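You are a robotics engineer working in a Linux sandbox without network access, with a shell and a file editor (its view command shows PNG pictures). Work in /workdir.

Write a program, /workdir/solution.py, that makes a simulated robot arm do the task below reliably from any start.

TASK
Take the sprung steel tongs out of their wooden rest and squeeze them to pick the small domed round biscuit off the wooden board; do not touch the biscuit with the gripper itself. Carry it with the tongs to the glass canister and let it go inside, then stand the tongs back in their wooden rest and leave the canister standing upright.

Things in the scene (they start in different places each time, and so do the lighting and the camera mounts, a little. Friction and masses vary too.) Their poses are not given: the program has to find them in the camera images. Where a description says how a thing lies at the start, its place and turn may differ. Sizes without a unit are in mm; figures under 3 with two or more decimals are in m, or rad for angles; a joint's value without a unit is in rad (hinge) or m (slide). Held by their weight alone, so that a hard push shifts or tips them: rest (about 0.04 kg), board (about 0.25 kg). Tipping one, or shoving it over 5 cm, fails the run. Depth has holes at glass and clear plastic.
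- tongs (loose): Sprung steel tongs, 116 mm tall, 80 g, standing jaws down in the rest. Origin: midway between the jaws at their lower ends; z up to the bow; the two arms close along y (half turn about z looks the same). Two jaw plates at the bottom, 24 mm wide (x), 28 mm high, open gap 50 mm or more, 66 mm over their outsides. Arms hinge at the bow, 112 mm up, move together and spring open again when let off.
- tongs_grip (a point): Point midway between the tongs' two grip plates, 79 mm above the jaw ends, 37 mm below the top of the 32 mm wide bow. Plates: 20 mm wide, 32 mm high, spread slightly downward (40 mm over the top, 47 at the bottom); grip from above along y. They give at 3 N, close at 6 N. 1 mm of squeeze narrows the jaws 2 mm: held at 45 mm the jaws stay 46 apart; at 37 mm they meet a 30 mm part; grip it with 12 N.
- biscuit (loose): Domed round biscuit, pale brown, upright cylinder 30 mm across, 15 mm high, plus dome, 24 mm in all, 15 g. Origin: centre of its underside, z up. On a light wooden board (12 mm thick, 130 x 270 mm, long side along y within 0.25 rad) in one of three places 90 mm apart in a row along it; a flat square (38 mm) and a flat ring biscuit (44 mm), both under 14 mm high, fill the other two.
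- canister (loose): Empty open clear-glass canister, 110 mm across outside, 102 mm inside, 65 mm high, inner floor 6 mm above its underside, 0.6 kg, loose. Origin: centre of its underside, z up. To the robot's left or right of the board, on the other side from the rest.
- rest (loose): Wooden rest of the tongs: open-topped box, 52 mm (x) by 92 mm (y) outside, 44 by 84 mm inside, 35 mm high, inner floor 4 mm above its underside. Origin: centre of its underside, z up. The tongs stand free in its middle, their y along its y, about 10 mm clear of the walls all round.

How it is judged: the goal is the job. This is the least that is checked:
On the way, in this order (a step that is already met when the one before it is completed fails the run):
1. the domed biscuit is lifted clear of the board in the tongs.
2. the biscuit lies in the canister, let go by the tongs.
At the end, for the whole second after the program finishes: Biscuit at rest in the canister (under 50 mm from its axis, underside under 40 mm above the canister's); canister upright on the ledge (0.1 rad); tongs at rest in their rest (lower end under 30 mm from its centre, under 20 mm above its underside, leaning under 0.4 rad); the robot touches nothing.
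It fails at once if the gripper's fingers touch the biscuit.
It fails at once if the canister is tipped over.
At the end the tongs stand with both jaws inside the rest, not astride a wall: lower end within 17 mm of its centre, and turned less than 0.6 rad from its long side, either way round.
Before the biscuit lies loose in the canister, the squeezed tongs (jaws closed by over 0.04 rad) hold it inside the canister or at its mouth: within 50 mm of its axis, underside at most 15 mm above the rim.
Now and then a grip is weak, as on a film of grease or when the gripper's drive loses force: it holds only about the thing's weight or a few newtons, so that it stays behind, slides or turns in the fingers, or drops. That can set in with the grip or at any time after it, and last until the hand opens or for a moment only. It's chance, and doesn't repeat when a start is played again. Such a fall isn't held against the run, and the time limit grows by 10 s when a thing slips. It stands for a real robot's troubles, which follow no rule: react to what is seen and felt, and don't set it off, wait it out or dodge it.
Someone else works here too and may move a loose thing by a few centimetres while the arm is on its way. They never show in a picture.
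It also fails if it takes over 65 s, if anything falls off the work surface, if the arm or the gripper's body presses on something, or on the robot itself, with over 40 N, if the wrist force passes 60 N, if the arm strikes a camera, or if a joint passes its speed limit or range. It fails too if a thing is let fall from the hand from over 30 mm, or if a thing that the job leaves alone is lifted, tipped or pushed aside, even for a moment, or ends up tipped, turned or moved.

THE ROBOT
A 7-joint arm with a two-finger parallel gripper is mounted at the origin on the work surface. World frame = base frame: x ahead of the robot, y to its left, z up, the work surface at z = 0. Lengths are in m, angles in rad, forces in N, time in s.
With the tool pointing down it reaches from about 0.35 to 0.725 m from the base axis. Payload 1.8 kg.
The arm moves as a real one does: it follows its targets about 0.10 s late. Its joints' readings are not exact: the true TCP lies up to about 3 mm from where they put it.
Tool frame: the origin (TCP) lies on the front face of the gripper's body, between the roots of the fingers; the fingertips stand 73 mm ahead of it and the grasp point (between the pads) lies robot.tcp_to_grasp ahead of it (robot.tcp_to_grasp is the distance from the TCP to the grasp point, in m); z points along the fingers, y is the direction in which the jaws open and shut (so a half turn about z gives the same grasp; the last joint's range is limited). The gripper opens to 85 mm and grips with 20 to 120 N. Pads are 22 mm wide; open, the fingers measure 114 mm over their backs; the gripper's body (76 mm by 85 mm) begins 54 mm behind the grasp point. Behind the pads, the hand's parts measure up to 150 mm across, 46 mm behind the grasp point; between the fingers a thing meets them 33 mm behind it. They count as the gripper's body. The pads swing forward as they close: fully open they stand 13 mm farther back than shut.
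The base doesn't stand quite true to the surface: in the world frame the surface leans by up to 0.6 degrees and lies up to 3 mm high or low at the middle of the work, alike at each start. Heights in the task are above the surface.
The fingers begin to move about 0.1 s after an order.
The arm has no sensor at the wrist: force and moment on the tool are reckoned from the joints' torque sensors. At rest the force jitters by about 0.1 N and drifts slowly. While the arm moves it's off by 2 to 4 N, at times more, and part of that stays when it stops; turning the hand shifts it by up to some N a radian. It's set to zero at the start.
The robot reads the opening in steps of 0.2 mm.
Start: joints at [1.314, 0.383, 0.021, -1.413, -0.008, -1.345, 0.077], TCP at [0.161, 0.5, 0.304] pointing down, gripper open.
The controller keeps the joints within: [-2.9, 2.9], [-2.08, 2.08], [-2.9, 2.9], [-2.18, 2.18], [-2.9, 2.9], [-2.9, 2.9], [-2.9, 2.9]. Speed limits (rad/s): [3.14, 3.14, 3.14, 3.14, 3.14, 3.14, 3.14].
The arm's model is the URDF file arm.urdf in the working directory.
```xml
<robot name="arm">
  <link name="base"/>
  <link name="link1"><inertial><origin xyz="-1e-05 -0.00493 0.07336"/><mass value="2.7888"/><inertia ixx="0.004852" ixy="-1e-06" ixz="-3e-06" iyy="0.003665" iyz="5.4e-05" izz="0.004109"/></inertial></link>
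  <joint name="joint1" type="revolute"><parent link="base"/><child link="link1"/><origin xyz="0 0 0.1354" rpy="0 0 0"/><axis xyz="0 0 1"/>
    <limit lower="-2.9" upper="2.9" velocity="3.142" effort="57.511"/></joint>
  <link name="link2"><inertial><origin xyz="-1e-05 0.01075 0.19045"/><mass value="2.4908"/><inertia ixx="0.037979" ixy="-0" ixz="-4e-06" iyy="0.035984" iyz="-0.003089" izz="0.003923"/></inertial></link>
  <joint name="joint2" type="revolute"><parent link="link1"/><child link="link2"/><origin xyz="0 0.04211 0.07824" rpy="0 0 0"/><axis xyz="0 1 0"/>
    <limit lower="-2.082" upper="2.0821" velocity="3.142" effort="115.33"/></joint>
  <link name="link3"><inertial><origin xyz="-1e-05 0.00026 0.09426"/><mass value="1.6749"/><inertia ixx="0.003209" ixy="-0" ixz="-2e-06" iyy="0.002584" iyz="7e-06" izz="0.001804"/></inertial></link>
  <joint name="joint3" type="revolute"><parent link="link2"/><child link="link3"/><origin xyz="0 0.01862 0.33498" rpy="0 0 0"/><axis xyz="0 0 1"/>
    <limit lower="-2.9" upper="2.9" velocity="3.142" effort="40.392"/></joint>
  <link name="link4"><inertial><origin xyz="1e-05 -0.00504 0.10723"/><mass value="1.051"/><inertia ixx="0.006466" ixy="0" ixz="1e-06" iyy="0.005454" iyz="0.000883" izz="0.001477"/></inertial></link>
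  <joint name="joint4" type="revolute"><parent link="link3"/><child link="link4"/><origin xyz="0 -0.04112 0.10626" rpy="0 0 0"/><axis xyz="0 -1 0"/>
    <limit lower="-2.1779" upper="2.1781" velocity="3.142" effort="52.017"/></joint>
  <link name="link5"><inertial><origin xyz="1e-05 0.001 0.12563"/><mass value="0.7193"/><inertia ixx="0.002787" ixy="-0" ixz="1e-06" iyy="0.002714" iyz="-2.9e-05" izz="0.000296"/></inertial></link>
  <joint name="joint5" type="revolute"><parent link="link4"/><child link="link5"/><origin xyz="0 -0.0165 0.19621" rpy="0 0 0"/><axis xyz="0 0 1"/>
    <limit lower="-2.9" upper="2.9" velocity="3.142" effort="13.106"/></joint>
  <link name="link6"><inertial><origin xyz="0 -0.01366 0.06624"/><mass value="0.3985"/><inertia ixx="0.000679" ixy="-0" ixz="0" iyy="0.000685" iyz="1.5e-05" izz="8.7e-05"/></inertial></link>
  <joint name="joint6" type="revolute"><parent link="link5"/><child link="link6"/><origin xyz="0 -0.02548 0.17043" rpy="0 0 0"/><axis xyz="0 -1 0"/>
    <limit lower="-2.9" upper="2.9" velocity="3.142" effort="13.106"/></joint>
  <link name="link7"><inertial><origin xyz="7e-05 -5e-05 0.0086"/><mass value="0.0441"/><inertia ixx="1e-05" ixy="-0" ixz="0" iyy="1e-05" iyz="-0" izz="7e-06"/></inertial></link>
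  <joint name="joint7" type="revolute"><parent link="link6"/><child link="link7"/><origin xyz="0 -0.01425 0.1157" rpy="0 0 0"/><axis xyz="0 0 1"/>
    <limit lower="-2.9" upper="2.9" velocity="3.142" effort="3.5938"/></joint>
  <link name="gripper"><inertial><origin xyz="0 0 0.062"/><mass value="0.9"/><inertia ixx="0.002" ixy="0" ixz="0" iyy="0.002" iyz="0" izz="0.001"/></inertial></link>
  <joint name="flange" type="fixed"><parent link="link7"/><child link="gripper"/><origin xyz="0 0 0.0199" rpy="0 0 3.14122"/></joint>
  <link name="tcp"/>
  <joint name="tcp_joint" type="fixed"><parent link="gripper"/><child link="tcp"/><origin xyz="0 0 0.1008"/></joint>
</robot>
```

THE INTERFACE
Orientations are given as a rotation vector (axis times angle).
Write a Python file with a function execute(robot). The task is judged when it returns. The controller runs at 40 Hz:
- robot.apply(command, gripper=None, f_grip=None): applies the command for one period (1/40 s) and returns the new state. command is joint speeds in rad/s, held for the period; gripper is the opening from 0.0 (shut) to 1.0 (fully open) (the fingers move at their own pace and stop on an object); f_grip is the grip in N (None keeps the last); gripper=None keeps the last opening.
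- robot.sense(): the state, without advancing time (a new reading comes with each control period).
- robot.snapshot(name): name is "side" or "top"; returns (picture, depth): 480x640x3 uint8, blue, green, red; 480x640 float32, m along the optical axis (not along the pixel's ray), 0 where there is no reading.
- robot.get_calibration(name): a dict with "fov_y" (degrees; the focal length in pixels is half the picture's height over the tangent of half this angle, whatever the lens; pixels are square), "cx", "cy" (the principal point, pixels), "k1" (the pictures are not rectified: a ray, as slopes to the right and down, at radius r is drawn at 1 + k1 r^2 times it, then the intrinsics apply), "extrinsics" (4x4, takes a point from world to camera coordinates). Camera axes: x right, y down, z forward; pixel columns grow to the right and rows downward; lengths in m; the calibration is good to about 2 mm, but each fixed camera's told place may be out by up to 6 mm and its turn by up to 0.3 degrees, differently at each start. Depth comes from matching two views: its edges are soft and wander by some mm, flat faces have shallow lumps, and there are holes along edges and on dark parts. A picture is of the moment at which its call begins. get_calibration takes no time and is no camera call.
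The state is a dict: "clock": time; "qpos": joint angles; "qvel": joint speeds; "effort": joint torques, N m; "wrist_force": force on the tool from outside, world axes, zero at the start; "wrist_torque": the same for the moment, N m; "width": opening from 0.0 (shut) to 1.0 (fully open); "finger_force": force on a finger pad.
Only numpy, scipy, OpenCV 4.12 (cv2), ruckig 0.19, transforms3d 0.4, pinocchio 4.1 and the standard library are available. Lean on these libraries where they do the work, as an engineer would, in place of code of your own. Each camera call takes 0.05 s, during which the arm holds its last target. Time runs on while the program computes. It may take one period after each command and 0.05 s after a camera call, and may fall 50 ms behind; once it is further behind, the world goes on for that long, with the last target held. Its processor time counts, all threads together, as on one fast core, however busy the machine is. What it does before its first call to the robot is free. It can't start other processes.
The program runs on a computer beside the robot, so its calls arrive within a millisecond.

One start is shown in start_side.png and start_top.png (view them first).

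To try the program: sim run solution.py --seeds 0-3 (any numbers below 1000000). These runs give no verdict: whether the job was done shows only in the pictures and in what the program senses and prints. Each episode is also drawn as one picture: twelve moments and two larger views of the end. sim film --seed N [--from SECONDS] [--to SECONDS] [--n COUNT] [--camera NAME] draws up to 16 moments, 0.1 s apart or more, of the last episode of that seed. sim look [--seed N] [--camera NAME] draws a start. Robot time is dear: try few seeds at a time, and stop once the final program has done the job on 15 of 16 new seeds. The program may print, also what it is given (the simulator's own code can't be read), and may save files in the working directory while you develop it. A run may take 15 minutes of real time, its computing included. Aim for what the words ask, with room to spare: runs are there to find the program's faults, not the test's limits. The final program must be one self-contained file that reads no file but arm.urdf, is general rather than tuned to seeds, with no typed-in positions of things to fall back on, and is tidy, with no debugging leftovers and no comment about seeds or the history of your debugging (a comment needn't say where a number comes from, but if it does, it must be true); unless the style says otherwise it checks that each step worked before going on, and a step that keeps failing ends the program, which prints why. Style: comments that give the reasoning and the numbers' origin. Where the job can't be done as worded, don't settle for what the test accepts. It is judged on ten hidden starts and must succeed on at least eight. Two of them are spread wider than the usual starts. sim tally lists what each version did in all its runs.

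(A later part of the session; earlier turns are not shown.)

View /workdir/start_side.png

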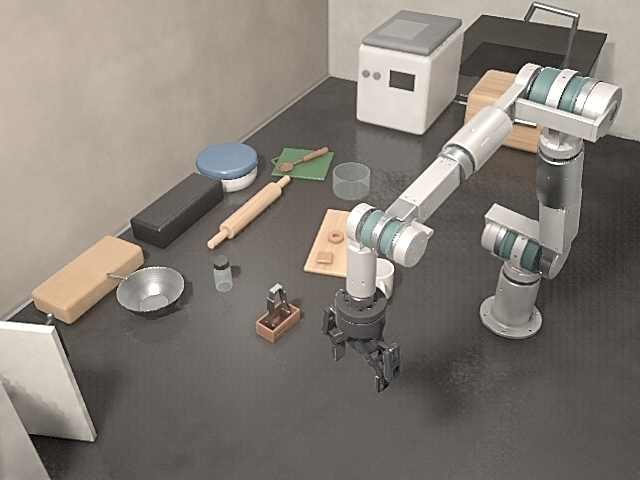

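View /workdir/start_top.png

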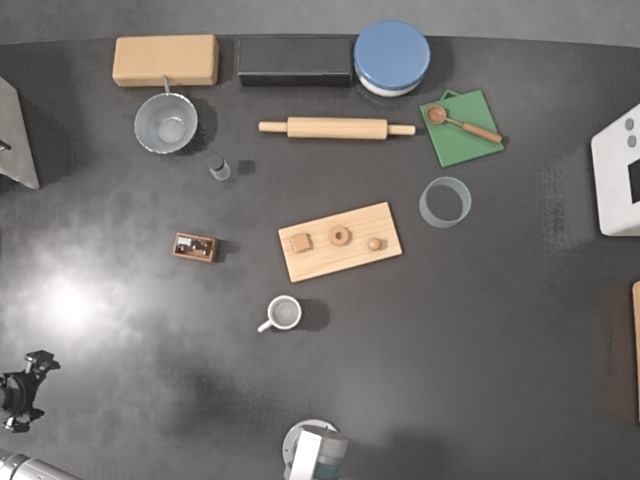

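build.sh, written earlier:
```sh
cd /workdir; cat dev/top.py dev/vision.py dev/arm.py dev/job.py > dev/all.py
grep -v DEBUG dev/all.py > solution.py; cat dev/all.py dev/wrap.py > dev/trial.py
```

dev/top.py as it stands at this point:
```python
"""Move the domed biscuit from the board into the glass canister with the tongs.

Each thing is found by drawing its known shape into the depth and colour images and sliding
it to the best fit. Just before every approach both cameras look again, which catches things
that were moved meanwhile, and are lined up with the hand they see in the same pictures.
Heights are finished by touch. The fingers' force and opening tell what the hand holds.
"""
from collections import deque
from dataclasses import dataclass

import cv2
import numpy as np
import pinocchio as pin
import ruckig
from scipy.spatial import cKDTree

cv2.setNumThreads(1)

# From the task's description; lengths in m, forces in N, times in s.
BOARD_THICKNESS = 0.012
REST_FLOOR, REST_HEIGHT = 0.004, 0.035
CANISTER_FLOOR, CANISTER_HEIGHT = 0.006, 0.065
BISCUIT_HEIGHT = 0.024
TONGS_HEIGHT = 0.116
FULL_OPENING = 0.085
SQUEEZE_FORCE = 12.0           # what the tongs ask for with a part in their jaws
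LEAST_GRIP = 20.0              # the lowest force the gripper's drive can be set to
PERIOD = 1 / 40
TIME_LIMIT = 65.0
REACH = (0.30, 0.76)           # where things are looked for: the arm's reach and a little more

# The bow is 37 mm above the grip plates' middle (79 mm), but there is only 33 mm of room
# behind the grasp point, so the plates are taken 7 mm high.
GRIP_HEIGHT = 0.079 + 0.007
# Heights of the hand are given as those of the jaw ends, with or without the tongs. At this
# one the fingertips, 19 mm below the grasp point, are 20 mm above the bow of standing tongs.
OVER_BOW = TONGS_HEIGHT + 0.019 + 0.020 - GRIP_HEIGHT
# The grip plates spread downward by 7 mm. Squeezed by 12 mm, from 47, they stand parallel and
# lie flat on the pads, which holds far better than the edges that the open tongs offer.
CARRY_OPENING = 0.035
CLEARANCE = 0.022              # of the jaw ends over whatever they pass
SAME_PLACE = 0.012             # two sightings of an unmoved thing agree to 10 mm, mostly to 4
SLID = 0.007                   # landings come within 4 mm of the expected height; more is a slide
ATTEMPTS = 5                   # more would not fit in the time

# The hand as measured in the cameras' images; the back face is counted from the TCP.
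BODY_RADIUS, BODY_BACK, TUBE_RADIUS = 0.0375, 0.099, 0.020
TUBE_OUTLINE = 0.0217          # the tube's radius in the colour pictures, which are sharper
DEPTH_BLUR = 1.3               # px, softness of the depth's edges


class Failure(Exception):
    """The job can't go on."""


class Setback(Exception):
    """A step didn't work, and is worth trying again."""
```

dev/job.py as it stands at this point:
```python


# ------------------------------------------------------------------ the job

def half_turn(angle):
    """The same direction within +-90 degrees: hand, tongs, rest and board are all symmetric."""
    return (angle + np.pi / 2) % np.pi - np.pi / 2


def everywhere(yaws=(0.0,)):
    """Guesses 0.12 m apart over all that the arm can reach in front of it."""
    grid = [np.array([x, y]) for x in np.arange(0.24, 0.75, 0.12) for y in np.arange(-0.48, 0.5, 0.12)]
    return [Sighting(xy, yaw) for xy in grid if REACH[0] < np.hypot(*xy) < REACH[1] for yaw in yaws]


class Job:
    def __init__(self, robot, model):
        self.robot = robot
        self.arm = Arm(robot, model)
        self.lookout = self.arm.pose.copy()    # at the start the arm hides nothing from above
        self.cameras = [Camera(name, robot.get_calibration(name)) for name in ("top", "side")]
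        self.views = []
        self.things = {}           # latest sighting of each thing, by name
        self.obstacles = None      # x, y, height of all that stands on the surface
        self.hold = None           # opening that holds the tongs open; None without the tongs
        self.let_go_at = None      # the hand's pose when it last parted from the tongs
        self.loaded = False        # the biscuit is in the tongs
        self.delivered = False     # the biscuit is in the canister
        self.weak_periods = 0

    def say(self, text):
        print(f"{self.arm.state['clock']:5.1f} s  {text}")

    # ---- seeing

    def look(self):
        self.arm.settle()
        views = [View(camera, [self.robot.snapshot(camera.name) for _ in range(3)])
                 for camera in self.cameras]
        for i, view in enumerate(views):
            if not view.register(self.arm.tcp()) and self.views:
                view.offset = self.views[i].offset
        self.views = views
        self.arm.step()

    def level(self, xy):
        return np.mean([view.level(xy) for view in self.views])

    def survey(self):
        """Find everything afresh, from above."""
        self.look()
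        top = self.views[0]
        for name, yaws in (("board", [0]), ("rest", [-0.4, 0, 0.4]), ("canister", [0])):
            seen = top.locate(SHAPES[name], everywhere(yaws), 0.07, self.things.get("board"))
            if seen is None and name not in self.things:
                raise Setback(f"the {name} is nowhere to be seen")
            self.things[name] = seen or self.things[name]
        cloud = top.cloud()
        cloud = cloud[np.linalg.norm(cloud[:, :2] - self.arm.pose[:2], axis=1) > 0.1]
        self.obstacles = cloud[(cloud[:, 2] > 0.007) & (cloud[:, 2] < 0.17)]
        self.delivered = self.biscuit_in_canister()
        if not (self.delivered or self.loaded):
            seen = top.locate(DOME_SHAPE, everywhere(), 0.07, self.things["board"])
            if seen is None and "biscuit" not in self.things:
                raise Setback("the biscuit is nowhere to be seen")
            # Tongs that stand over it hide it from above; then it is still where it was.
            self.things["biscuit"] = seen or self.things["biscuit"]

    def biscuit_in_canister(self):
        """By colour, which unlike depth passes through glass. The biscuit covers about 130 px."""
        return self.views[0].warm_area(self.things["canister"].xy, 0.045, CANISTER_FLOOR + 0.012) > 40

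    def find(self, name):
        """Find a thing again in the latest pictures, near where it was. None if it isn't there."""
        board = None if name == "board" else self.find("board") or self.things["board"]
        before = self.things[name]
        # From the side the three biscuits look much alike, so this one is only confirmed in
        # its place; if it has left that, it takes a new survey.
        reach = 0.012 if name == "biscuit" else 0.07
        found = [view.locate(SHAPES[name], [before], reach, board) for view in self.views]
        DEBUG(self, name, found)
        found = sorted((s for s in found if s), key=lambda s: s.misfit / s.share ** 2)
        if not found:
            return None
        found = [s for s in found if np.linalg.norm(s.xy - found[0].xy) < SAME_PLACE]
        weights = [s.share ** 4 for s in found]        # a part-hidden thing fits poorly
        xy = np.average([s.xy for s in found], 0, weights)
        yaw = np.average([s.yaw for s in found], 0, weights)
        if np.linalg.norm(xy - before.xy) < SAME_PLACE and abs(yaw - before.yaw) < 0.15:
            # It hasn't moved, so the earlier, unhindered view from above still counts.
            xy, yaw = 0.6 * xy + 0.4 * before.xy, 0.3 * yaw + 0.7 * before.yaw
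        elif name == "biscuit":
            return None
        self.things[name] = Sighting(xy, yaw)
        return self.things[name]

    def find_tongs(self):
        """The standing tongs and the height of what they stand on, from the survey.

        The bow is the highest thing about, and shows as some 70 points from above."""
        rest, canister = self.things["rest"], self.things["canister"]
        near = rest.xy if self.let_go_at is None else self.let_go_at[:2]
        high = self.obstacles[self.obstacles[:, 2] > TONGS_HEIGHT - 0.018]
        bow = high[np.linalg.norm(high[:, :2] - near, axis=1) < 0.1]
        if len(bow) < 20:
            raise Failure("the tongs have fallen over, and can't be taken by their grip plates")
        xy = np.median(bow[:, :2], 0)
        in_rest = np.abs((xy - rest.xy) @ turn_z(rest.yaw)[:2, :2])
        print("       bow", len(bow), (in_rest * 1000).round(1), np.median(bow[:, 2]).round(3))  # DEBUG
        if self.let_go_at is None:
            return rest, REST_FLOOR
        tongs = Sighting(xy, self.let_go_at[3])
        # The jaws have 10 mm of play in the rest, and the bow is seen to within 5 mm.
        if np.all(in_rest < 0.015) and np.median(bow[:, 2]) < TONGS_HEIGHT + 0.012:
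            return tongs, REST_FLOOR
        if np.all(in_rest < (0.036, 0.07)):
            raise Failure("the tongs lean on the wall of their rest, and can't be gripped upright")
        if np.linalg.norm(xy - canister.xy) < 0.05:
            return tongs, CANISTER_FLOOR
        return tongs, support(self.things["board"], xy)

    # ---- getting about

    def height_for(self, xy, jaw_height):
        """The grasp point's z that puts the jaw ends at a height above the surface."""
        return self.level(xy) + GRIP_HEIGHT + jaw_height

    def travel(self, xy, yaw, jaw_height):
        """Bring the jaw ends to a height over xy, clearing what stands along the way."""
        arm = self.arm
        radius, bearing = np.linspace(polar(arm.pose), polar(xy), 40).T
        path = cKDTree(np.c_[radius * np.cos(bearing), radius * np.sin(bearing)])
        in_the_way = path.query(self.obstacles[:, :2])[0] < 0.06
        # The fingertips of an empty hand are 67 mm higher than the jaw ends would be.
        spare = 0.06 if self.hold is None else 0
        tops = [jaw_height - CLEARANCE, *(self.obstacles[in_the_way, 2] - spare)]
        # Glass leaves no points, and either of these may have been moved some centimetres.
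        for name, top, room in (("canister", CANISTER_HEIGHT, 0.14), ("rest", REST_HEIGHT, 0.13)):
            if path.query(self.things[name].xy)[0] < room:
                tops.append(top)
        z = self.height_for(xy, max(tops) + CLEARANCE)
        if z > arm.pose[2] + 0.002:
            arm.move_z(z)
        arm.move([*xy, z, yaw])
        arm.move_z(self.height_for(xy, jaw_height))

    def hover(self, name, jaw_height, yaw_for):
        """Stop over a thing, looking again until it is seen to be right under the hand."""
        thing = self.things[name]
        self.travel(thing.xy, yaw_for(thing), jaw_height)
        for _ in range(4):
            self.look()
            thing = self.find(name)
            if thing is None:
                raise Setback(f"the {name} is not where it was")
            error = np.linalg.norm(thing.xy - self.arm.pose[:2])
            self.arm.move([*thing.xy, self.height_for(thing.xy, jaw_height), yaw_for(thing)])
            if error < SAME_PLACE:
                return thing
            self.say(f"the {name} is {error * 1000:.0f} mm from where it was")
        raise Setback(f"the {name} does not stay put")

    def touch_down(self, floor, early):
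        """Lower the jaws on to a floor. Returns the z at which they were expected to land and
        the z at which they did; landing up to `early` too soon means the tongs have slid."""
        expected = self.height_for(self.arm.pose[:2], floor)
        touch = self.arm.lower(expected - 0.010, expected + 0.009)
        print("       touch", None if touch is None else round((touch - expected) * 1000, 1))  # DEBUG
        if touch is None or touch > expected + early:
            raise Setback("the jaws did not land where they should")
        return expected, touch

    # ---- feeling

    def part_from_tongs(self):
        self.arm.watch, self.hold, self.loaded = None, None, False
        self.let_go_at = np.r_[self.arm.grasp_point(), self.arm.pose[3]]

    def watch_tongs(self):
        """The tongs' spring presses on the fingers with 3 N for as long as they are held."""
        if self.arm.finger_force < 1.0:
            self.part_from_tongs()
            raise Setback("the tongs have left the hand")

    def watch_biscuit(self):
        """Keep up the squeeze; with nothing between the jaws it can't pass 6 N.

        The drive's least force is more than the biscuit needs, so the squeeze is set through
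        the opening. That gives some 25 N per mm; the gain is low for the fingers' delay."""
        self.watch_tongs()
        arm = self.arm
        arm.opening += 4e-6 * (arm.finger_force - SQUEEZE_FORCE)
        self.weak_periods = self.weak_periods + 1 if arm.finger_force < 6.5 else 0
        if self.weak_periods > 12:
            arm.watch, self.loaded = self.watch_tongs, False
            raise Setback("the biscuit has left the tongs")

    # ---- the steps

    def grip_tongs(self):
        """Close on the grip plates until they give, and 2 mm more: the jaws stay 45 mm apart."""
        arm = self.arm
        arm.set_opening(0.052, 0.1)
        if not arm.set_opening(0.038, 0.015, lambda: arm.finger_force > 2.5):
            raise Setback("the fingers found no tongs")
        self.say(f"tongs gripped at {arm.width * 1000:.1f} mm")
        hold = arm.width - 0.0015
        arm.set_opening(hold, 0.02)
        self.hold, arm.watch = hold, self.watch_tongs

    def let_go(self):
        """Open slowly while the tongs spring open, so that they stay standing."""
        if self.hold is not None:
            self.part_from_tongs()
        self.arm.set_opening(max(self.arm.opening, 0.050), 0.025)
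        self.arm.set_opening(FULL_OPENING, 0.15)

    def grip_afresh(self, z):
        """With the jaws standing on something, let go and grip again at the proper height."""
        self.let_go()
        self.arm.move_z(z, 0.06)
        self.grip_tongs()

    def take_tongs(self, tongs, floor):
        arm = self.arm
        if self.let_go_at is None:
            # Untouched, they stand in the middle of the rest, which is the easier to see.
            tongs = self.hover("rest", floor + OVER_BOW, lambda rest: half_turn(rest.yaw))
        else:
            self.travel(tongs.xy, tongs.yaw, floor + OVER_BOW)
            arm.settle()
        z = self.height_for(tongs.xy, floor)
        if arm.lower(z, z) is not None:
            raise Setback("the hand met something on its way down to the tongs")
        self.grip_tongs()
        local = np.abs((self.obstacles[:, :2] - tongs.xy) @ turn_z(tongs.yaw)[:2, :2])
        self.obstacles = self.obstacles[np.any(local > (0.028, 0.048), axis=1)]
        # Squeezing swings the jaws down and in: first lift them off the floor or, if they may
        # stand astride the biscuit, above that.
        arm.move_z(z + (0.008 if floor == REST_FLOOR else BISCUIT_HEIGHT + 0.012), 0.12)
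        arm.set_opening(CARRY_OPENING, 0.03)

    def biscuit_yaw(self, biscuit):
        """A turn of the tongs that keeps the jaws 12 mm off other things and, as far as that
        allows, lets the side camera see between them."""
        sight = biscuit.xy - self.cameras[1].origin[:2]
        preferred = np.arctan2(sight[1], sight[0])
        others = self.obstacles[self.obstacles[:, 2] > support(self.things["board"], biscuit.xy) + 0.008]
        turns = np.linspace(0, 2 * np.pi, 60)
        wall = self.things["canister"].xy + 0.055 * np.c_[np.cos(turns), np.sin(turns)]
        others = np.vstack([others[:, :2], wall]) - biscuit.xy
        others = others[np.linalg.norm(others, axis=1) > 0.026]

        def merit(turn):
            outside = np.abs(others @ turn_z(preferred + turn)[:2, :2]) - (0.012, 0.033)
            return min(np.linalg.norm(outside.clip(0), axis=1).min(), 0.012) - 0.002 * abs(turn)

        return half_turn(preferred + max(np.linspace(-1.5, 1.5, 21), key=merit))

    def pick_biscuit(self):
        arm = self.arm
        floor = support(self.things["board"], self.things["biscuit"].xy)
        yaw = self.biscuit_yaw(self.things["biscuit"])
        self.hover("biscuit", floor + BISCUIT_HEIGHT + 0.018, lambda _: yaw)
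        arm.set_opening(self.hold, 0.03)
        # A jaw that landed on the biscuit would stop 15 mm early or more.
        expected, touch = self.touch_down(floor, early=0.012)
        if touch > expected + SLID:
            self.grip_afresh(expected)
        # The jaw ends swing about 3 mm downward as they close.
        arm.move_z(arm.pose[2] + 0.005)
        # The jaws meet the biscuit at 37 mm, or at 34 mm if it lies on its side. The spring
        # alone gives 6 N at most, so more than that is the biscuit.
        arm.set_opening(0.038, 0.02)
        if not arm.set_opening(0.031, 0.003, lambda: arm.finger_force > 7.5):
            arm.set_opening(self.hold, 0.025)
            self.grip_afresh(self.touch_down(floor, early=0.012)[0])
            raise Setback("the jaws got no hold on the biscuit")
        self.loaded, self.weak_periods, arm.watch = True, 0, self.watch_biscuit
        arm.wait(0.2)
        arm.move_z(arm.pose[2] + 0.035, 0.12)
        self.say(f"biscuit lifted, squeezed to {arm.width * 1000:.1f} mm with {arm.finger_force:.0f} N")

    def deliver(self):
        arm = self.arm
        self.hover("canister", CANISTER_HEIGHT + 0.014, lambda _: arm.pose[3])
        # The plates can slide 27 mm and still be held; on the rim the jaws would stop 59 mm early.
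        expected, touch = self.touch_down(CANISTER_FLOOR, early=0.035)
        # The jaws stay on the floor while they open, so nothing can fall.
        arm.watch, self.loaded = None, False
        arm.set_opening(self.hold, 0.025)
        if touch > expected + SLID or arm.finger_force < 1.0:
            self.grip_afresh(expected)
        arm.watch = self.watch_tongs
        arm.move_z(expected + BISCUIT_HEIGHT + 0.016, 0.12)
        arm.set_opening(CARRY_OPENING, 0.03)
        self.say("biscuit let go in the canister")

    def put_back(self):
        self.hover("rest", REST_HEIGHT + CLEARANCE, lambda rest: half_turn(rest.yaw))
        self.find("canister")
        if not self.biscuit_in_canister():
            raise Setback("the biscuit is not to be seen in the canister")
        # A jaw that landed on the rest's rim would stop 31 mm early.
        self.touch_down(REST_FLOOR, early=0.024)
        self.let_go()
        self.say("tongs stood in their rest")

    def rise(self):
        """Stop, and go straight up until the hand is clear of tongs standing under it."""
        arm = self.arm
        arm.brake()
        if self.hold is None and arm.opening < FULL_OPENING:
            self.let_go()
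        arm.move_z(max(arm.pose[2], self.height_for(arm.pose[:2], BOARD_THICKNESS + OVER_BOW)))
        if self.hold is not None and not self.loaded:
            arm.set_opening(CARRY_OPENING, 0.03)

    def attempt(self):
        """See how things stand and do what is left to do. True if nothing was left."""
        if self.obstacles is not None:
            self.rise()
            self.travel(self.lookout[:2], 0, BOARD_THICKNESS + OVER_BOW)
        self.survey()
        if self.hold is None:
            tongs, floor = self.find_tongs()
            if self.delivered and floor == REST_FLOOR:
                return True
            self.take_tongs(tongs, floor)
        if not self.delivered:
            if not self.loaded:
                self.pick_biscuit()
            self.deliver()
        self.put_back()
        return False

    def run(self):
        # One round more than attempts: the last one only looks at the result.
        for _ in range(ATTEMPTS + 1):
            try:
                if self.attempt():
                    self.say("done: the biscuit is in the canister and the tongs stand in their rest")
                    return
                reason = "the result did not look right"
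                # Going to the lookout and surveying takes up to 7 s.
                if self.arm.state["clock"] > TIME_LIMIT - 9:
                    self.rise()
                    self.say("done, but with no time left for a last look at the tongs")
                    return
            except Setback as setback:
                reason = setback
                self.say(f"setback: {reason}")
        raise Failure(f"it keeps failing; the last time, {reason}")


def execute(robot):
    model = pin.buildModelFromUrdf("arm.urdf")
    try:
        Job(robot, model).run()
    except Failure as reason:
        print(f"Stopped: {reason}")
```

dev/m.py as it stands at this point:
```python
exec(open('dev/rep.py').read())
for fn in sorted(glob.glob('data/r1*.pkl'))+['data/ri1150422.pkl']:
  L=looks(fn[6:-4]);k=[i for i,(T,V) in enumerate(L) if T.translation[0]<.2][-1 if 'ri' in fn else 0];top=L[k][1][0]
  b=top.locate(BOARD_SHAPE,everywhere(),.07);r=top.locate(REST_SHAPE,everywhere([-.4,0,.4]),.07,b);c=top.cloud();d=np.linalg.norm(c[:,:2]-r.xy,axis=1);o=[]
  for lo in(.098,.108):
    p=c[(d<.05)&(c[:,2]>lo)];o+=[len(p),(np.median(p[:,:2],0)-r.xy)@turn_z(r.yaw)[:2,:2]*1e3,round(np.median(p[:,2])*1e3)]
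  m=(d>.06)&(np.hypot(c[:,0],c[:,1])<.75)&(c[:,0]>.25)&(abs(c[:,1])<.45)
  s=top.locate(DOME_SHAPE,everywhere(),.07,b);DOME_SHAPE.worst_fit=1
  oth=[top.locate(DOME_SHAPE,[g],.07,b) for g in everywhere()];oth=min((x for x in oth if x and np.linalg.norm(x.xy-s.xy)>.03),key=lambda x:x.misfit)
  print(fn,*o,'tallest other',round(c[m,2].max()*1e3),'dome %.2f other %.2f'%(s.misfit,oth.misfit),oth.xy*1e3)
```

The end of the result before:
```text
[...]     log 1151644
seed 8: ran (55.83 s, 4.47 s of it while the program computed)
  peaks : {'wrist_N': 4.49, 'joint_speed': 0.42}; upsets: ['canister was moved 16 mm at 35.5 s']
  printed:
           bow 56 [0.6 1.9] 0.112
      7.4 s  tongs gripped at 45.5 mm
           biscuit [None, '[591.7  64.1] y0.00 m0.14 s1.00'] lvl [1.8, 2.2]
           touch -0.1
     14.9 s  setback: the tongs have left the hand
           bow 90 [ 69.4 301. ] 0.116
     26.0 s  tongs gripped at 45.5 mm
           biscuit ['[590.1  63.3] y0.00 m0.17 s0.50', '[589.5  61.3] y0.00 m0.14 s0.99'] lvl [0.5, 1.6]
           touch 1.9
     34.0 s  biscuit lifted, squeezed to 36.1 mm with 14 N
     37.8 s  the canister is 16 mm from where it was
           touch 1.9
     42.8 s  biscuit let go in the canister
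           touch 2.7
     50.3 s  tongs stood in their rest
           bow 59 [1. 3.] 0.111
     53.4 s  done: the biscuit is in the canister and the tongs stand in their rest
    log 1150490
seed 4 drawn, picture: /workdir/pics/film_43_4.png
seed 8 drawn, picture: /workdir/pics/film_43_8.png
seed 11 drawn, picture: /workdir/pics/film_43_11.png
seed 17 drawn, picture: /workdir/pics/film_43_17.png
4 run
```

```bash
cd /workdir; cat > dev/m.py <<'E'
import pickle,numpy as np
for t,w in(('1151644',(7.2,9)),('1151644',(10.5,16.5)),('1151644',(20.5,24)),('1150490',(7.3,8.8))):
  cal,log,sn=pickle.load(open('data/r%s.pkl'%t,'rb'));print('\n',t)
  for s,g,f in log[::3]:
    if w[0]<s['clock']<w[1]:print('%.1f w%.1f/%.1f f%.1f z%.1f'%(s['clock'],s['width']*85,g*85,s['finger_force'],s['wrist_force'][2]),end=' | ')
E
python dev/m.py
```

View /workdir/pics/film_43_11.png

```text

 1151644
7.3 w49.9/48.3 f0.0 z0.2 | 7.3 w48.8/47.2 f0.0 z0.5 | 7.4 w47.7/46.1 f0.0 z0.4 | 7.5 w46.6/45.0 f0.0 z0.3 | 7.6 w45.5/43.9 f3.7 z1.0 | 7.6 w44.4/44.0 f4.3 z2.7 | 7.7 w44.1/44.0 f4.3 z3.2 | 7.8 w44.1/44.0 f4.3 z3.2 | 7.9 w44.1/44.0 f4.3 z3.4 | 7.9 w44.1/44.0 f4.0 z3.3 | 8.0 w44.1/44.0 f3.4 z0.0 | 8.1 w44.1/44.0 f3.3 z-0.7 | 8.2 w44.1/42.0 f3.3 z-0.1 | 8.2 w42.8/39.9 f3.6 z-0.4 | 8.3 w40.8/37.8 f3.9 z-0.7 | 8.4 w38.8/35.7 f4.4 z-0.6 | 8.5 w36.6/35.0 f6.3 z-0.5 | 8.5 w35.2/35.0 f10.4 z-0.6 | 8.6 w35.2/35.0 f10.4 z-0.5 | 8.7 w35.2/35.0 f10.4 z-0.9 | 8.8 w35.2/35.0 f10.4 z-1.6 | 8.8 w35.2/35.0 f10.4 z-2.5 | 8.9 w35.2/35.0 f10.4 z-2.4 | 9.0 w35.2/35.0 f10.4 z-1.6 | 
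 1151644
10.6 w42.1/42.0 f3.7 z-0.0 | 10.6 w42.1/42.0 f3.7 z-0.5 | 10.7 w42.1/42.0 f3.7 z-0.6 | 10.8 w42.1/42.0 f3.7 z-0.4 | 10.9 w42.1/42.0 f3.7 z-0.3 | 10.9 w42.1/42.0 f3.7 z-0.3 | 11.4 w42.1/42.0 f3.7 z-0.4 | 11.5 w42.1/42.0 f3.7 z-0.4 | 11.6 w42.1/42.0 f3.7 z-0.4 | 11.7 w42.1/42.0 f3.7 z-0.4 | 11.8 w42.1/38.5 f3.7 z-0.4 | 11.8 w42.1/40.6 f3.7 z-0.7 | 11.9 w39.7/42.6 f4.1 z-0.6 | 12.0 w41.9/44.0 f3.7 z-0.4 | 12.1 w43.9/44.0 f3.4 z-0.4 | 12.1 w44.1/44.0 f3.3 z-0.4 | 12.2 w44.1/44.0 f3.3 z-0.4 | 12.3 w44.1/44.0 f3.3 z-0.1 | 12.3 w44.1/44.0 f3.3 z0.7 | 12.4 w44.1/44.0 f3.3 z0.3 | 12.5 w44.1/44.0 f3.3 z-0.4 | 12.6 w44.1/44.0 f3.3 z0.1 | 12.7 w44.1/44.0 f3.3 z0.6 | 12.7 w44.1/44.0 f3.3 z0.1 | 12.8 w44.1/44.0 f3.3 z-0.4 | 12.9 w44.1/44.0 f3.3 z-0.7 | 12.9 w44.1/44.0 f3.3 z-0.2 | 13.0 w44.1/44.0 f3.3 z-0.1 | 13.1 w44.1/44.0 f3.3 z-0.1 | 13.2 w44.1/44.0 f3.3 z-0.1 | 13.2 w44.1/44.0 f3.3 z0.2 | 13.3 w44.1/44.0 f3.3 z0.0 | 13.4 w44.1/44.0 f3.3 z0.1 | 13.5 w44.1/44.0 f3.3 z0.4 | 13.6 w44.1/44.0 f3.3 z0.3 | 13.6 w44.1/44.0 f3.3 z-0.2 | 13.7 w44.1/44.0 f4.3 z6.5 | 13.8 w44.1/44.0 f4.2 z7.2 | 13.8 w44.1/44.0 f4.1 z7.0 | 13.9 w44.1/44.0 f4.1 z7.2 | 14.0 w44.1/44.0 f4.1 z6.2 | 14.1 w44.1/44.0 f3.5 z0.6 | 14.2 w44.1/44.0 f3.3 z-1.2 | 14.2 w44.1/42.6 f3.3 z-1.1 | 14.3 w43.4/41.2 f3.5 z-1.3 | 14.4 w41.9/39.9 f3.7 z-1.3 | 14.4 w40.4/38.5 f4.0 z-1.4 | 14.5 w39.2/38.0 f4.3 z-1.4 | 14.6 w38.1/38.0 f4.5 z-1.3 | 14.7 w38.1/37.9 f4.5 z-1.3 | 14.8 w38.1/37.6 f4.5 z-1.5 | 14.8 w37.9/37.4 f4.6 z-1.5 | 14.9 w37.5/37.2 f4.7 z-1.6 | 15.0 w37.3/37.0 f4.8 z-1.8 | 15.1 w37.2/36.7 f5.0 z-1.9 | 15.1 w37.0/36.5 f5.4 z-1.8 | 15.2 w36.8/36.3 f6.0 z-1.6 | 15.3 w36.4/36.1 f6.9 z-1.6 | 15.3 w36.2/35.9 f9.6 z-1.6 | 15.4 w36.2/35.9 f13.6 z-1.3 | 15.5 w36.2/35.9 f14.0 z-1.3 | 15.6 w36.2/35.9 f14.0 z-1.2 | 15.7 w36.2/36.0 f14.0 z-2.3 | 15.7 w36.2/36.0 f14.0 z-2.9 | 15.8 w36.2/36.0 f14.0 z-1.8 | 15.9 w36.2/36.0 f14.0 z-1.4 | 15.9 w36.2/36.1 f14.0 z-0.0 | 16.0 w36.2/36.1 f14.0 z0.0 | 16.1 w36.2/36.1 f14.0 z-0.3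 | 16.2 w36.2/36.1 f14.0 z-0.6 | 16.2 w36.2/36.2 f14.0 z-1.1 | 16.3 w36.2/36.2 f13.3 z-1.4 | 16.4 w36.2/36.2 f12.7 z-1.1 | 16.5 w36.2/36.2 f12.3 z-0.7 | 
 1151644
20.5 w36.2/36.2 f12.0 z-0.5 | 20.6 w36.2/36.2 f12.0 z-0.2 | 20.7 w36.2/36.2 f12.0 z-0.0 | 20.7 w36.2/36.2 f12.0 z-0.0 | 20.8 w36.2/36.2 f12.0 z0.2 | 20.9 w36.2/36.2 f12.0 z0.4 | 21.0 w36.2/36.2 f12.0 z0.3 | 21.0 w36.2/36.2 f12.0 z0.8 | 21.1 w36.2/36.2 f12.1 z0.7 | 21.2 w36.2/36.2 f12.1 z2.8 | 21.3 w36.2/36.2 f12.4 z6.0 | 21.3 w36.2/36.2 f12.4 z6.7 | 21.4 w36.2/36.2 f12.4 z6.7 | 21.5 w36.2/37.4 f12.4 z6.3 | 21.6 w36.8/39.2 f4.7 z6.0 | 21.6 w38.4/41.0 f3.5 z4.2 | 21.7 w40.3/42.8 f3.5 z2.8 | 21.8 w42.1/44.0 f3.5 z1.3 | 21.9 w43.9/44.0 f3.3 z0.4 | 21.9 w44.1/44.0 f3.4 z1.0 | 22.0 w44.1/44.0 f3.4 z0.8 | 22.1 w44.1/44.0 f3.5 z0.7 | 22.2 w44.1/44.0 f3.3 z-2.1 | 22.2 w44.1/44.0 f3.3 z-2.4 | 22.3 w44.1/44.0 f3.3 z-1.5 | 22.4 w44.1/44.0 f3.3 z-0.5 | 22.5 w44.1/44.0 f3.3 z-0.2 | 22.5 w44.1/43.3 f3.3 z-0.3 | 22.6 w44.1/41.3 f3.3 z-0.4 | 22.7 w42.1/39.2 f3.7 z-0.6 | 22.8 w40.1/37.1 f4.1 z-0.5 | 22.8 w38.1/35.0 f4.5 z-0.4 | 22.9 w36.1/35.0 f8.9 z-0.3 | 23.0 w35.2/35.0 f10.4 z-0.5 | 23.1 w35.2/35.0 f10.4 z-0.5 | 23.1 w35.2/35.0 f10.4 z-0.9 | 23.2 w35.2/35.0 f10.4 z-1.6 | 23.3 w35.2/35.0 f10.4 z-1.9 | 23.4 w35.2/35.0 f10.4 z-1.3 | 23.4 w35.2/35.0 f10.4 z-0.3 | 23.5 w35.2/35.0 f10.4 z0.1 | 23.6 w35.2/35.0 f10.4 z-0.2 | 23.7 w35.2/35.0 f10.4 z-1.0 | 23.7 w35.2/35.0 f10.4 z-0.8 | 23.8 w35.2/35.0 f10.4 z-1.5 | 23.9 w35.2/35.0 f10.4 z-0.1 | 24.0 w35.2/35.0 f10.4 z1.3 | 
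 1150490
7.3 w46.3/44.6 f0.3 z-0.4 | 7.4 w45.2/44.0 f4.0 z0.9 | 7.5 w44.1/44.0 f4.5 z2.2 | 7.6 w44.1/44.0 f4.2 z2.2 | 7.6 w44.1/44.0 f4.2 z2.4 | 7.7 w44.1/44.0 f4.1 z2.4 | 7.8 w44.1/44.0 f3.7 z2.2 | 7.9 w44.1/44.0 f3.4 z-1.0 | 7.9 w44.1/43.3 f3.3 z-1.5 | 8.0 w44.1/41.3 f3.3 z-1.1 | 8.1 w42.1/39.2 f3.7 z-1.0 | 8.2 w40.1/37.1 f4.1 z-1.2 | 8.2 w38.1/35.0 f4.6 z-1.7 | 8.3 w36.1/35.0 f8.8 z-1.8 | 8.4 w35.2/35.0 f10.4 z-1.8 | 8.5 w35.2/35.0 f10.4 z-1.8 | 8.5 w35.2/35.0 f10.4 z-2.1 | 8.6 w35.2/35.0 f10.4 z-2.6 | 8.7 w35.2/35.0 f10.5 z-3.1 | 8.8 w35.2/35.0 f10.4 z-2.7 |
```

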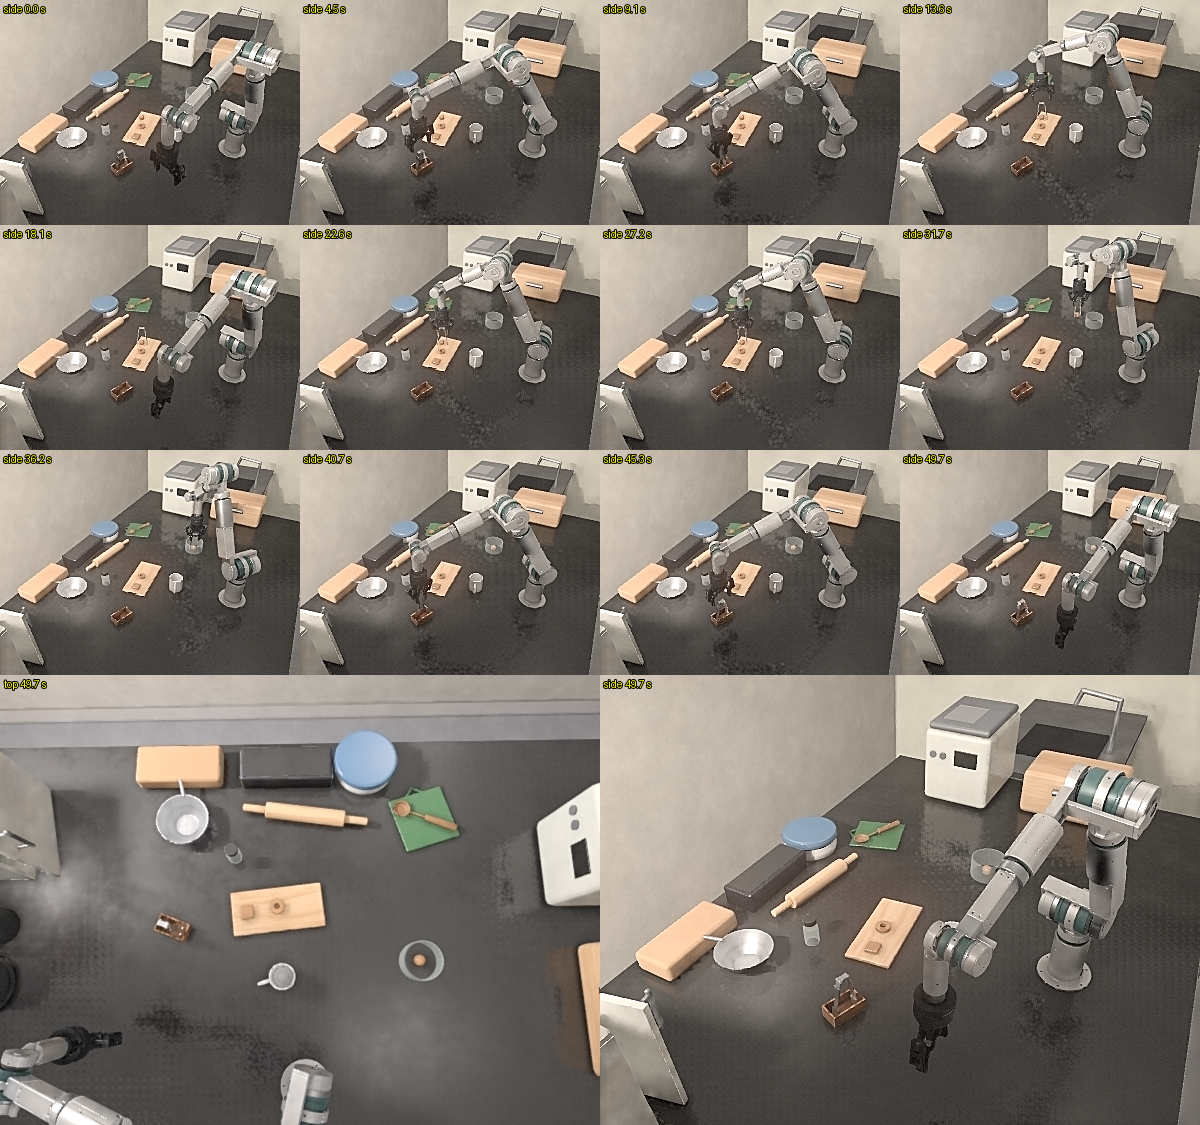

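```bash
cd /workdir; cp dev/all.py dev/curve.py; cat >> dev/curve.py <<'E'
def DEBUG(*a): pass
def execute(robot):
    j=Job(robot,pin.buildModelFromUrdf("arm.urdf"));j.survey();j.take_tongs(*j.find_tongs());a=j.arm
    for w in (38,37,36.6,36.3,36,35.5,35,34.6,34.2,33.5,33,34,35,36,36.3,37):
        a.set_opening(w/1e3,.02);print('%.1f/%.1f:%.1f'%(w,a.width*1e3,a.finger_force),end='  ')
    a.lower(a.pose[2]-.012,a.pose[2]);j.let_go();j.rise()
E
sim run dev/curve.py --seeds 18,19 | grep -v drawn
```

```text
seed 18: ran (16.77 s, 1.3 s of it while the program computed)
  peaks (forces smoothed over 0.04 s; joint_speed as a share of its limit): {'wrist_N': 6.21, 'joint_speed': 0.29}
  printed:
           bow 77 [2.  1.4] 0.113
      8.4 s  tongs gripped at 45.5 mm
    38.0/38.1:4.5  37.0/37.2:4.8  36.6/36.8:5.2  36.3/36.4:6.3  36.0/36.2:8.2  35.5/35.7:9.9  35.0/35.2:10.6  34.6/34.8:11.0  34.2/34.4:11.4  33.5/33.7:12.0  33.0/33.3:12.4  34.0/34.1:11.7  35.0/35.0:10.7  36.0/36.1:8.8  36.3/36.2:6.9  37.0/37.0:4.8  
seed 19: ran (17.08 s, 1.31 s of it while the program computed)
  peaks (forces smoothed over 0.04 s; joint_speed as a share of its limit): {'wrist_N': 7.67, 'joint_speed': 0.28}
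  printed:
           bow 70 [1.4 1.7] 0.112
      8.8 s  tongs gripped at 45.5 mm
    38.0/38.1:4.4  37.0/37.2:4.7  36.6/36.8:5.2  36.3/36.4:6.3  36.0/36.2:8.1  35.5/35.7:10.0  35.0/35.2:10.7  34.6/34.8:11.1  34.2/34.4:11.5  33.5/33.7:12.1  33.0/33.3:12.5  34.0/34.1:11.8  35.0/35.0:10.8  36.0/36.1:8.9  36.3/36.2:6.7  37.0/37.0:4.7  
2 run
```

```bash
cd /workdir; python - <<'E'
def sub(s,a,b):
    assert a in s,a
    return s.replace(a,b)
def between(s,a,b,new):
    i=s.index(a);j=s.index(b,i);return s[:i]+new+s[j:]
s=open('dev/top.py').read()
s=between(s,"# The grip plates spread","CARRY_OPENING =",'''# The open tongs' grip plates spread downward, a wedge that 3 N barely holds. Squeezed just past
# parallel (36 mm) they no longer wedge out, and press with 10 N: so the empty tongs are carried.
''')
open('dev/top.py','w').write(s)
s=open('dev/job.py').read()
s=between(s,'''        """Keep up the squeeze''',"        if self.weak_periods >",'''        """Keep up the squeeze; losing the biscuit takes 4 N or more off it at once.

        The drive's least force is more than the tongs ask for, so the squeeze is set through
        the opening. A tenth of a mm makes about 1 N; the gain is low for the fingers' delay."""
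        self.watch_tongs()
        arm = self.arm
        arm.opening += 4e-6 * (arm.finger_force - self.squeeze)
        self.weak_periods = self.weak_periods + 1 if arm.finger_force < self.squeeze - 2.5 else 0
''')
s=between(s,"        # The jaws meet the biscuit at","            arm.set_opening(self.hold, 0.025)",'''        # Measured on the empty tongs, the spring alone gives 8 N at 36 mm and 11 N at 34.6 mm,
        # so reaching 12 N before that means that the jaws have met the biscuit.
        arm.set_opening(0.037, 0.02)
        if not arm.set_opening(0.0346, 0.002, lambda: arm.finger_force > SQUEEZE_FORCE):
''')
s=sub(s,"        self.loaded, self.weak_periods, arm.watch = True","""        # A biscuit on its side is met later, when the spring takes nearly all of the 12 N.
        self.squeeze = SQUEEZE_FORCE if arm.width > 0.0358 else SQUEEZE_FORCE + 3
        self.loaded, self.weak_periods, arm.watch = True""")
s=sub(s,"        self.weak_periods = 0\n\n","        self.squeeze = SQUEEZE_FORCE\n        self.weak_periods = 0      # for how long the squeeze has been short of that\n\n")
open('dev/job.py','w').write(s)
E
sh dev/build.sh; cp dev/trial.py dev/inject.py
cat >> dev/inject.py <<'E'
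PLAN={'1151644':(11.8,1.7,42),'1160098':(11.8,1.9,42),'1145122':(11.8,.7,42)}
_h=Job.hover
def hover(self,name,h,y):
    t=_h(self,name,h,y)
    if name=='biscuit' and abs(self.cameras[0].origin[2]-1.2)<1 and not hasattr(self,'missed') and '%d'%abs(self.robot.get_calibration('top')['extrinsics'][2][3]*1e6)=='1164000':
        self.missed=1;p=self.arm.pose.copy();p[:2]-=.033*turn_z(p[3])[:2,0];self.arm.move(p)
    return t
Job.hover=hover
E
sim run dev/inject.py --seeds 12,13,15,17 | sed 's/(forces smoothed.*limit)//' | grep -v "rest \[\|canister \["
```

```text
seed 12: ran (50.68 s, 4.13 s of it while the program computed)
  peaks : {'wrist_N': 6.9, 'joint_speed': 0.57}
  printed:
           bow 69 [2.6 2.7] 0.112
      8.9 s  tongs gripped at 45.5 mm
           biscuit [None, '[469.8  87.8] y0.00 m0.25 s1.00'] lvl [3.0, 3.4]
           touch -1.0
     17.9 s  biscuit lifted, squeezed to 36.1 mm with 11 N
     18.2 s  setback: the biscuit has left the tongs
           biscuit [None, '[453.7  79.1] y0.00 m0.18 s1.00'] lvl [2.8, 2.5]
           touch -0.4
     29.5 s  biscuit lifted, squeezed to 36.1 mm with 11 N
           touch 1.4
     36.1 s  biscuit let go in the canister
           touch 2.6
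     43.2 s  tongs stood in their rest
           bow 67 [0.4 0.4] 0.112
     48.2 s  done: the biscuit is in the canister and the tongs stand in their rest
    log 1145122
seed 13: ran (55.51 s, 4.21 s of it while the program computed)
  peaks : {'wrist_N': 7.54, 'joint_speed': 0.64}; upsets: ['canister was moved 32 mm at 2.7 s']
  printed:
           bow 83 [0.1 1.9] 0.113
      8.8 s  tongs gripped at 45.5 mm
           biscuit [None, '[464.6 -16.6] y0.00 m0.16 s1.00'] lvl [5.0, 0.7]
           touch -0.4
           touch -0.5
     21.2 s  tongs gripped at 45.2 mm
     21.4 s  setback: the jaws got no hold on the biscuit
           biscuit [None, '[464.6 -16.8] y0.00 m0.19 s1.00'] lvl [3.7, -0.1]
           touch 1.4
     34.6 s  biscuit lifted, squeezed to 36.1 mm with 12 N
           touch 2.3
     41.1 s  biscuit let go in the canister
           touch 2.7
     48.1 s  tongs stood in their rest
           bow 77 [0.2 7.9] 0.11
     53.1 s  done: the biscuit is in the canister and the tongs stand in their rest
    log 1164000
seed 15: ran (51.97 s, 4.57 s of it while the program computed)
  peaks : {'wrist_N': 6.77, 'joint_speed': 0.34}
  printed:
           bow 73 [3.5 1.5] 0.111
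      7.7 s  tongs gripped at 45.5 mm
           biscuit [None, '[ 428.6 -112.3] y0.00 m0.20 s1.00'] lvl [2.7, 2.9]
           touch -0.8
     16.6 s  biscuit lifted, squeezed to 36.1 mm with 12 N
     18.1 s  setback: the biscuit has left the tongs
           biscuit [None, '[ 511.6 -321.4] y0.00 m0.33 s1.00'] lvl [2.5, 2.0]
           touch 0.0
     32.6 s  biscuit lifted, squeezed to 36.1 mm with 12 N
           touch -0.5
     39.1 s  biscuit let go in the canister
           touch 1.6
     46.2 s  tongs stood in their rest
           bow 72 [1.3 1.6] 0.11
     49.4 s  done: the biscuit is in the canister and the tongs stand in their rest
    log 1160098
seed 17: ran (63.62 s, 8.04 s of it while the program computed)
  peaks : {'wrist_N': 6.84, 'joint_speed': 0.42}
  printed:
           bow 71 [1.2 2.1] 0.111
      7.6 s  tongs gripped at 45.5 mm
           biscuit [None, '[425.   11.5] y0.00 m0.19 s1.00'] lvl [3.8, 3.1]
           touch -1.8
     16.2 s  biscuit lifted, squeezed to 36.2 mm with 13 N
     17.5 s  setback: the biscuit has left the tongs
           biscuit [None, None] lvl [1.7, 0.9]
     26.3 s  setback: the biscuit is not where it was
           biscuit [None, None] lvl [0.8, 1.9]
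     35.2 s  setback: the biscuit is not where it was
           biscuit [None, None] lvl [1.4, 2.1]
     44.1 s  setback: the biscuit is not where it was
           biscuit [None, None] lvl [1.1, 0.3]
     53.0 s  setback: the biscuit is not where it was
           biscuit [None, None] lvl [0.9, 1.6]
     62.1 s  setback: the biscuit is not where it was
    Stopped: it keeps failing; the last time, the biscuit is not where it was
    log 1151644
seed 12 drawn, picture: /workdir/pics/film_49_12.png
seed 13 drawn, picture: /workdir/pics/film_49_13.png
seed 15 drawn, picture: /workdir/pics/film_49_15.png
seed 17 drawn, picture: /workdir/pics/film_49_17.png
4 run
```

```bash
cd /workdir; cat > dev/m.py <<'E'
exec(open('dev/rep.py').read())
rows=[];BISCUIT_SHAPE.worst_fit=9;DOME_SHAPE.worst_fit=9
for tag,ks in(('1151644',(-1,-2)),('1160098',(3,4))):
  L=looks(tag)
  lo=[i for i,(T,V) in enumerate(L) if T.translation[0]<.2][1];top=L[lo][1][0]
  b=top.locate(BOARD_SHAPE,everywhere(),.07);s=top.locate(DOME_SHAPE,everywhere(),.07,b);print(s)
  for k in(lo,lo+1):
    T,V=L[k];row=[]
    for v in V:
        t,c=tile(v,s.xy);ev=v._evidence(BISCUIT_SHAPE,b);t[2]=cv2.resize(crop(cv2.cvtColor(np.uint8(ev['crust'][0]*255),8),c,(70,70)),(280,280));row+=t
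        print(T.translation*1e3,v.locate(BISCUIT_SHAPE,[s],.012,b),v.locate(DOME_SHAPE,[s],.012,b))
    rows.append(np.hstack(row))
cv2.imwrite('pics/a.png',np.vstack(rows))
for t in('1145122','1164000','1160098'):
  cal,log,sn=pickle.load(open('data/r%s.pkl'%t,'rb'))
  print([round(s['finger_force'],1) for s,g,f in log if 35.7<s['width']*85<36.5 and s['clock']>27][::4][:50])
E
python dev/m.py
```

View /workdir/pics/a.png

```text
Sighting(xy=array([ 0.6, -0.2]), yaw=0.0, misfit=0.0565037727355957, share=0.9999422430992126)
[156.4 500.6 227.4] Sighting(xy=array([ 0.6, -0.2]), yaw=0.0, misfit=0.2411670982837677, share=0.9999994039535522) Sighting(xy=array([ 0.6, -0.2]), yaw=0.0, misfit=0.05474364012479782, share=0.9999638199806213)
[156.4 500.6 227.4] Sighting(xy=array([ 0.6, -0.2]), yaw=0.0, misfit=0.4312095046043396, share=1.0) Sighting(xy=array([ 0.6, -0.2]), yaw=0.0, misfit=0.13905835151672363, share=1.0)
[ 551.7 -208.2  182.5] Sighting(xy=array([ 0.6, -0.2]), yaw=0.0, misfit=0.8861880302429199, share=0.5540353655815125) Sighting(xy=array([ 0.6, -0.2]), yaw=0.0, misfit=0.7723760604858398, share=0.5126802325248718)
[ 551.7 -208.2  182.5] Sighting(xy=array([ 0.6, -0.2]), yaw=0.0, misfit=0.48902082443237305, share=0.9901754260063171) Sighting(xy=array([ 0.6, -0.2]), yaw=0.0, misfit=0.17467647790908813, share=0.9846333861351013)
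Sighting(xy=array([ 0.5, -0.3]), yaw=0.0, misfit=0.037196073681116104, share=0.9999999403953552)
[155.9 500.9 229.8] Sighting(xy=array([ 0.5, -0.3]), yaw=0.0, misfit=0.25212809443473816, share=1.0) Sighting(xy=array([ 0.5, -0.3]), yaw=0.0, misfit=0.03738431632518768, share=1.0)
[155.9 500.9 229.8] Sighting(xy=array([ 0.5, -0.3]), yaw=0.0, misfit=0.36678192019462585, share=1.0000001192092896) Sighting(xy=array([ 0.5, -0.3]), yaw=0.0, misfit=0.11365758627653122, share=1.0)
[ 519.6 -323.1  181.3] Sighting(xy=array([ 0.5, -0.3]), yaw=0.0, misfit=0.8246959447860718, share=0.4636325240135193) Sighting(xy=array([ 0.5, -0.3]), yaw=0.0, misfit=0.6550963521003723, share=0.40373992919921875)
[ 519.6 -323.1  181.3] Sighting(xy=array([ 0.5, -0.3]), yaw=0.0, misfit=0.32942795753479004, share=1.0) Sighting(xy=array([ 0.5, -0.3]), yaw=0.0, misfit=0.08979924023151398, share=0.9999850988388062)
[5.4, 7.0, 9.2, 13.6, 17.0, 17.0, 17.0, 17.0, 16.4, 13.7, 11.7, 11.2, 11.2, 11.2, 11.2, 11.2, 11.2, 11.2, 11.2, 11.2, 11.2, 11.2, 11.2, 11.2, 11.2, 11.2, 11.2, 11.5, 11.7, 11.9, 11.9, 12.0, 12.0, 12.0, 12.0, 12.0, 12.0, 12.0, 12.0, 12.0, 12.0, 12.0, 12.0, 12.0, 12.0, 12.0, 12.0, 12.0, 12.0, 12.0]
[7.0, 6.5, 8.2, 12.2, 16.5, 16.6, 16.5, 16.5, 16.5, 14.9, 12.7, 11.5, 11.4, 11.4, 11.4, 11.4, 11.4, 11.4, 11.4, 11.4, 11.4, 11.4, 11.4, 11.4, 11.4, 11.4, 11.4, 11.4, 11.4, 11.4, 11.4, 11.4, 11.6, 11.8, 11.9, 12.0, 12.0, 12.0, 12.0, 12.0, 12.0, 12.0, 12.0, 12.0, 12.0, 12.0, 12.0, 12.0, 12.0, 12.0]
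[7.5, 6.4, 8.1, 12.2, 16.6, 16.7, 16.7, 16.7, 16.7, 14.8, 12.5, 11.4, 11.3, 11.3, 11.3, 11.3, 11.3, 11.3, 11.3, 11.3, 11.3, 11.3, 11.3, 11.4, 11.4, 11.4, 11.4, 11.4, 11.4, 11.4, 11.5, 11.8, 11.9, 11.9, 12.0, 12.0, 12.0, 12.0, 12.0, 12.0, 12.0, 12.0, 12.0, 12.0, 12.0, 12.0, 12.0, 12.0, 12.0, 12.0]
```

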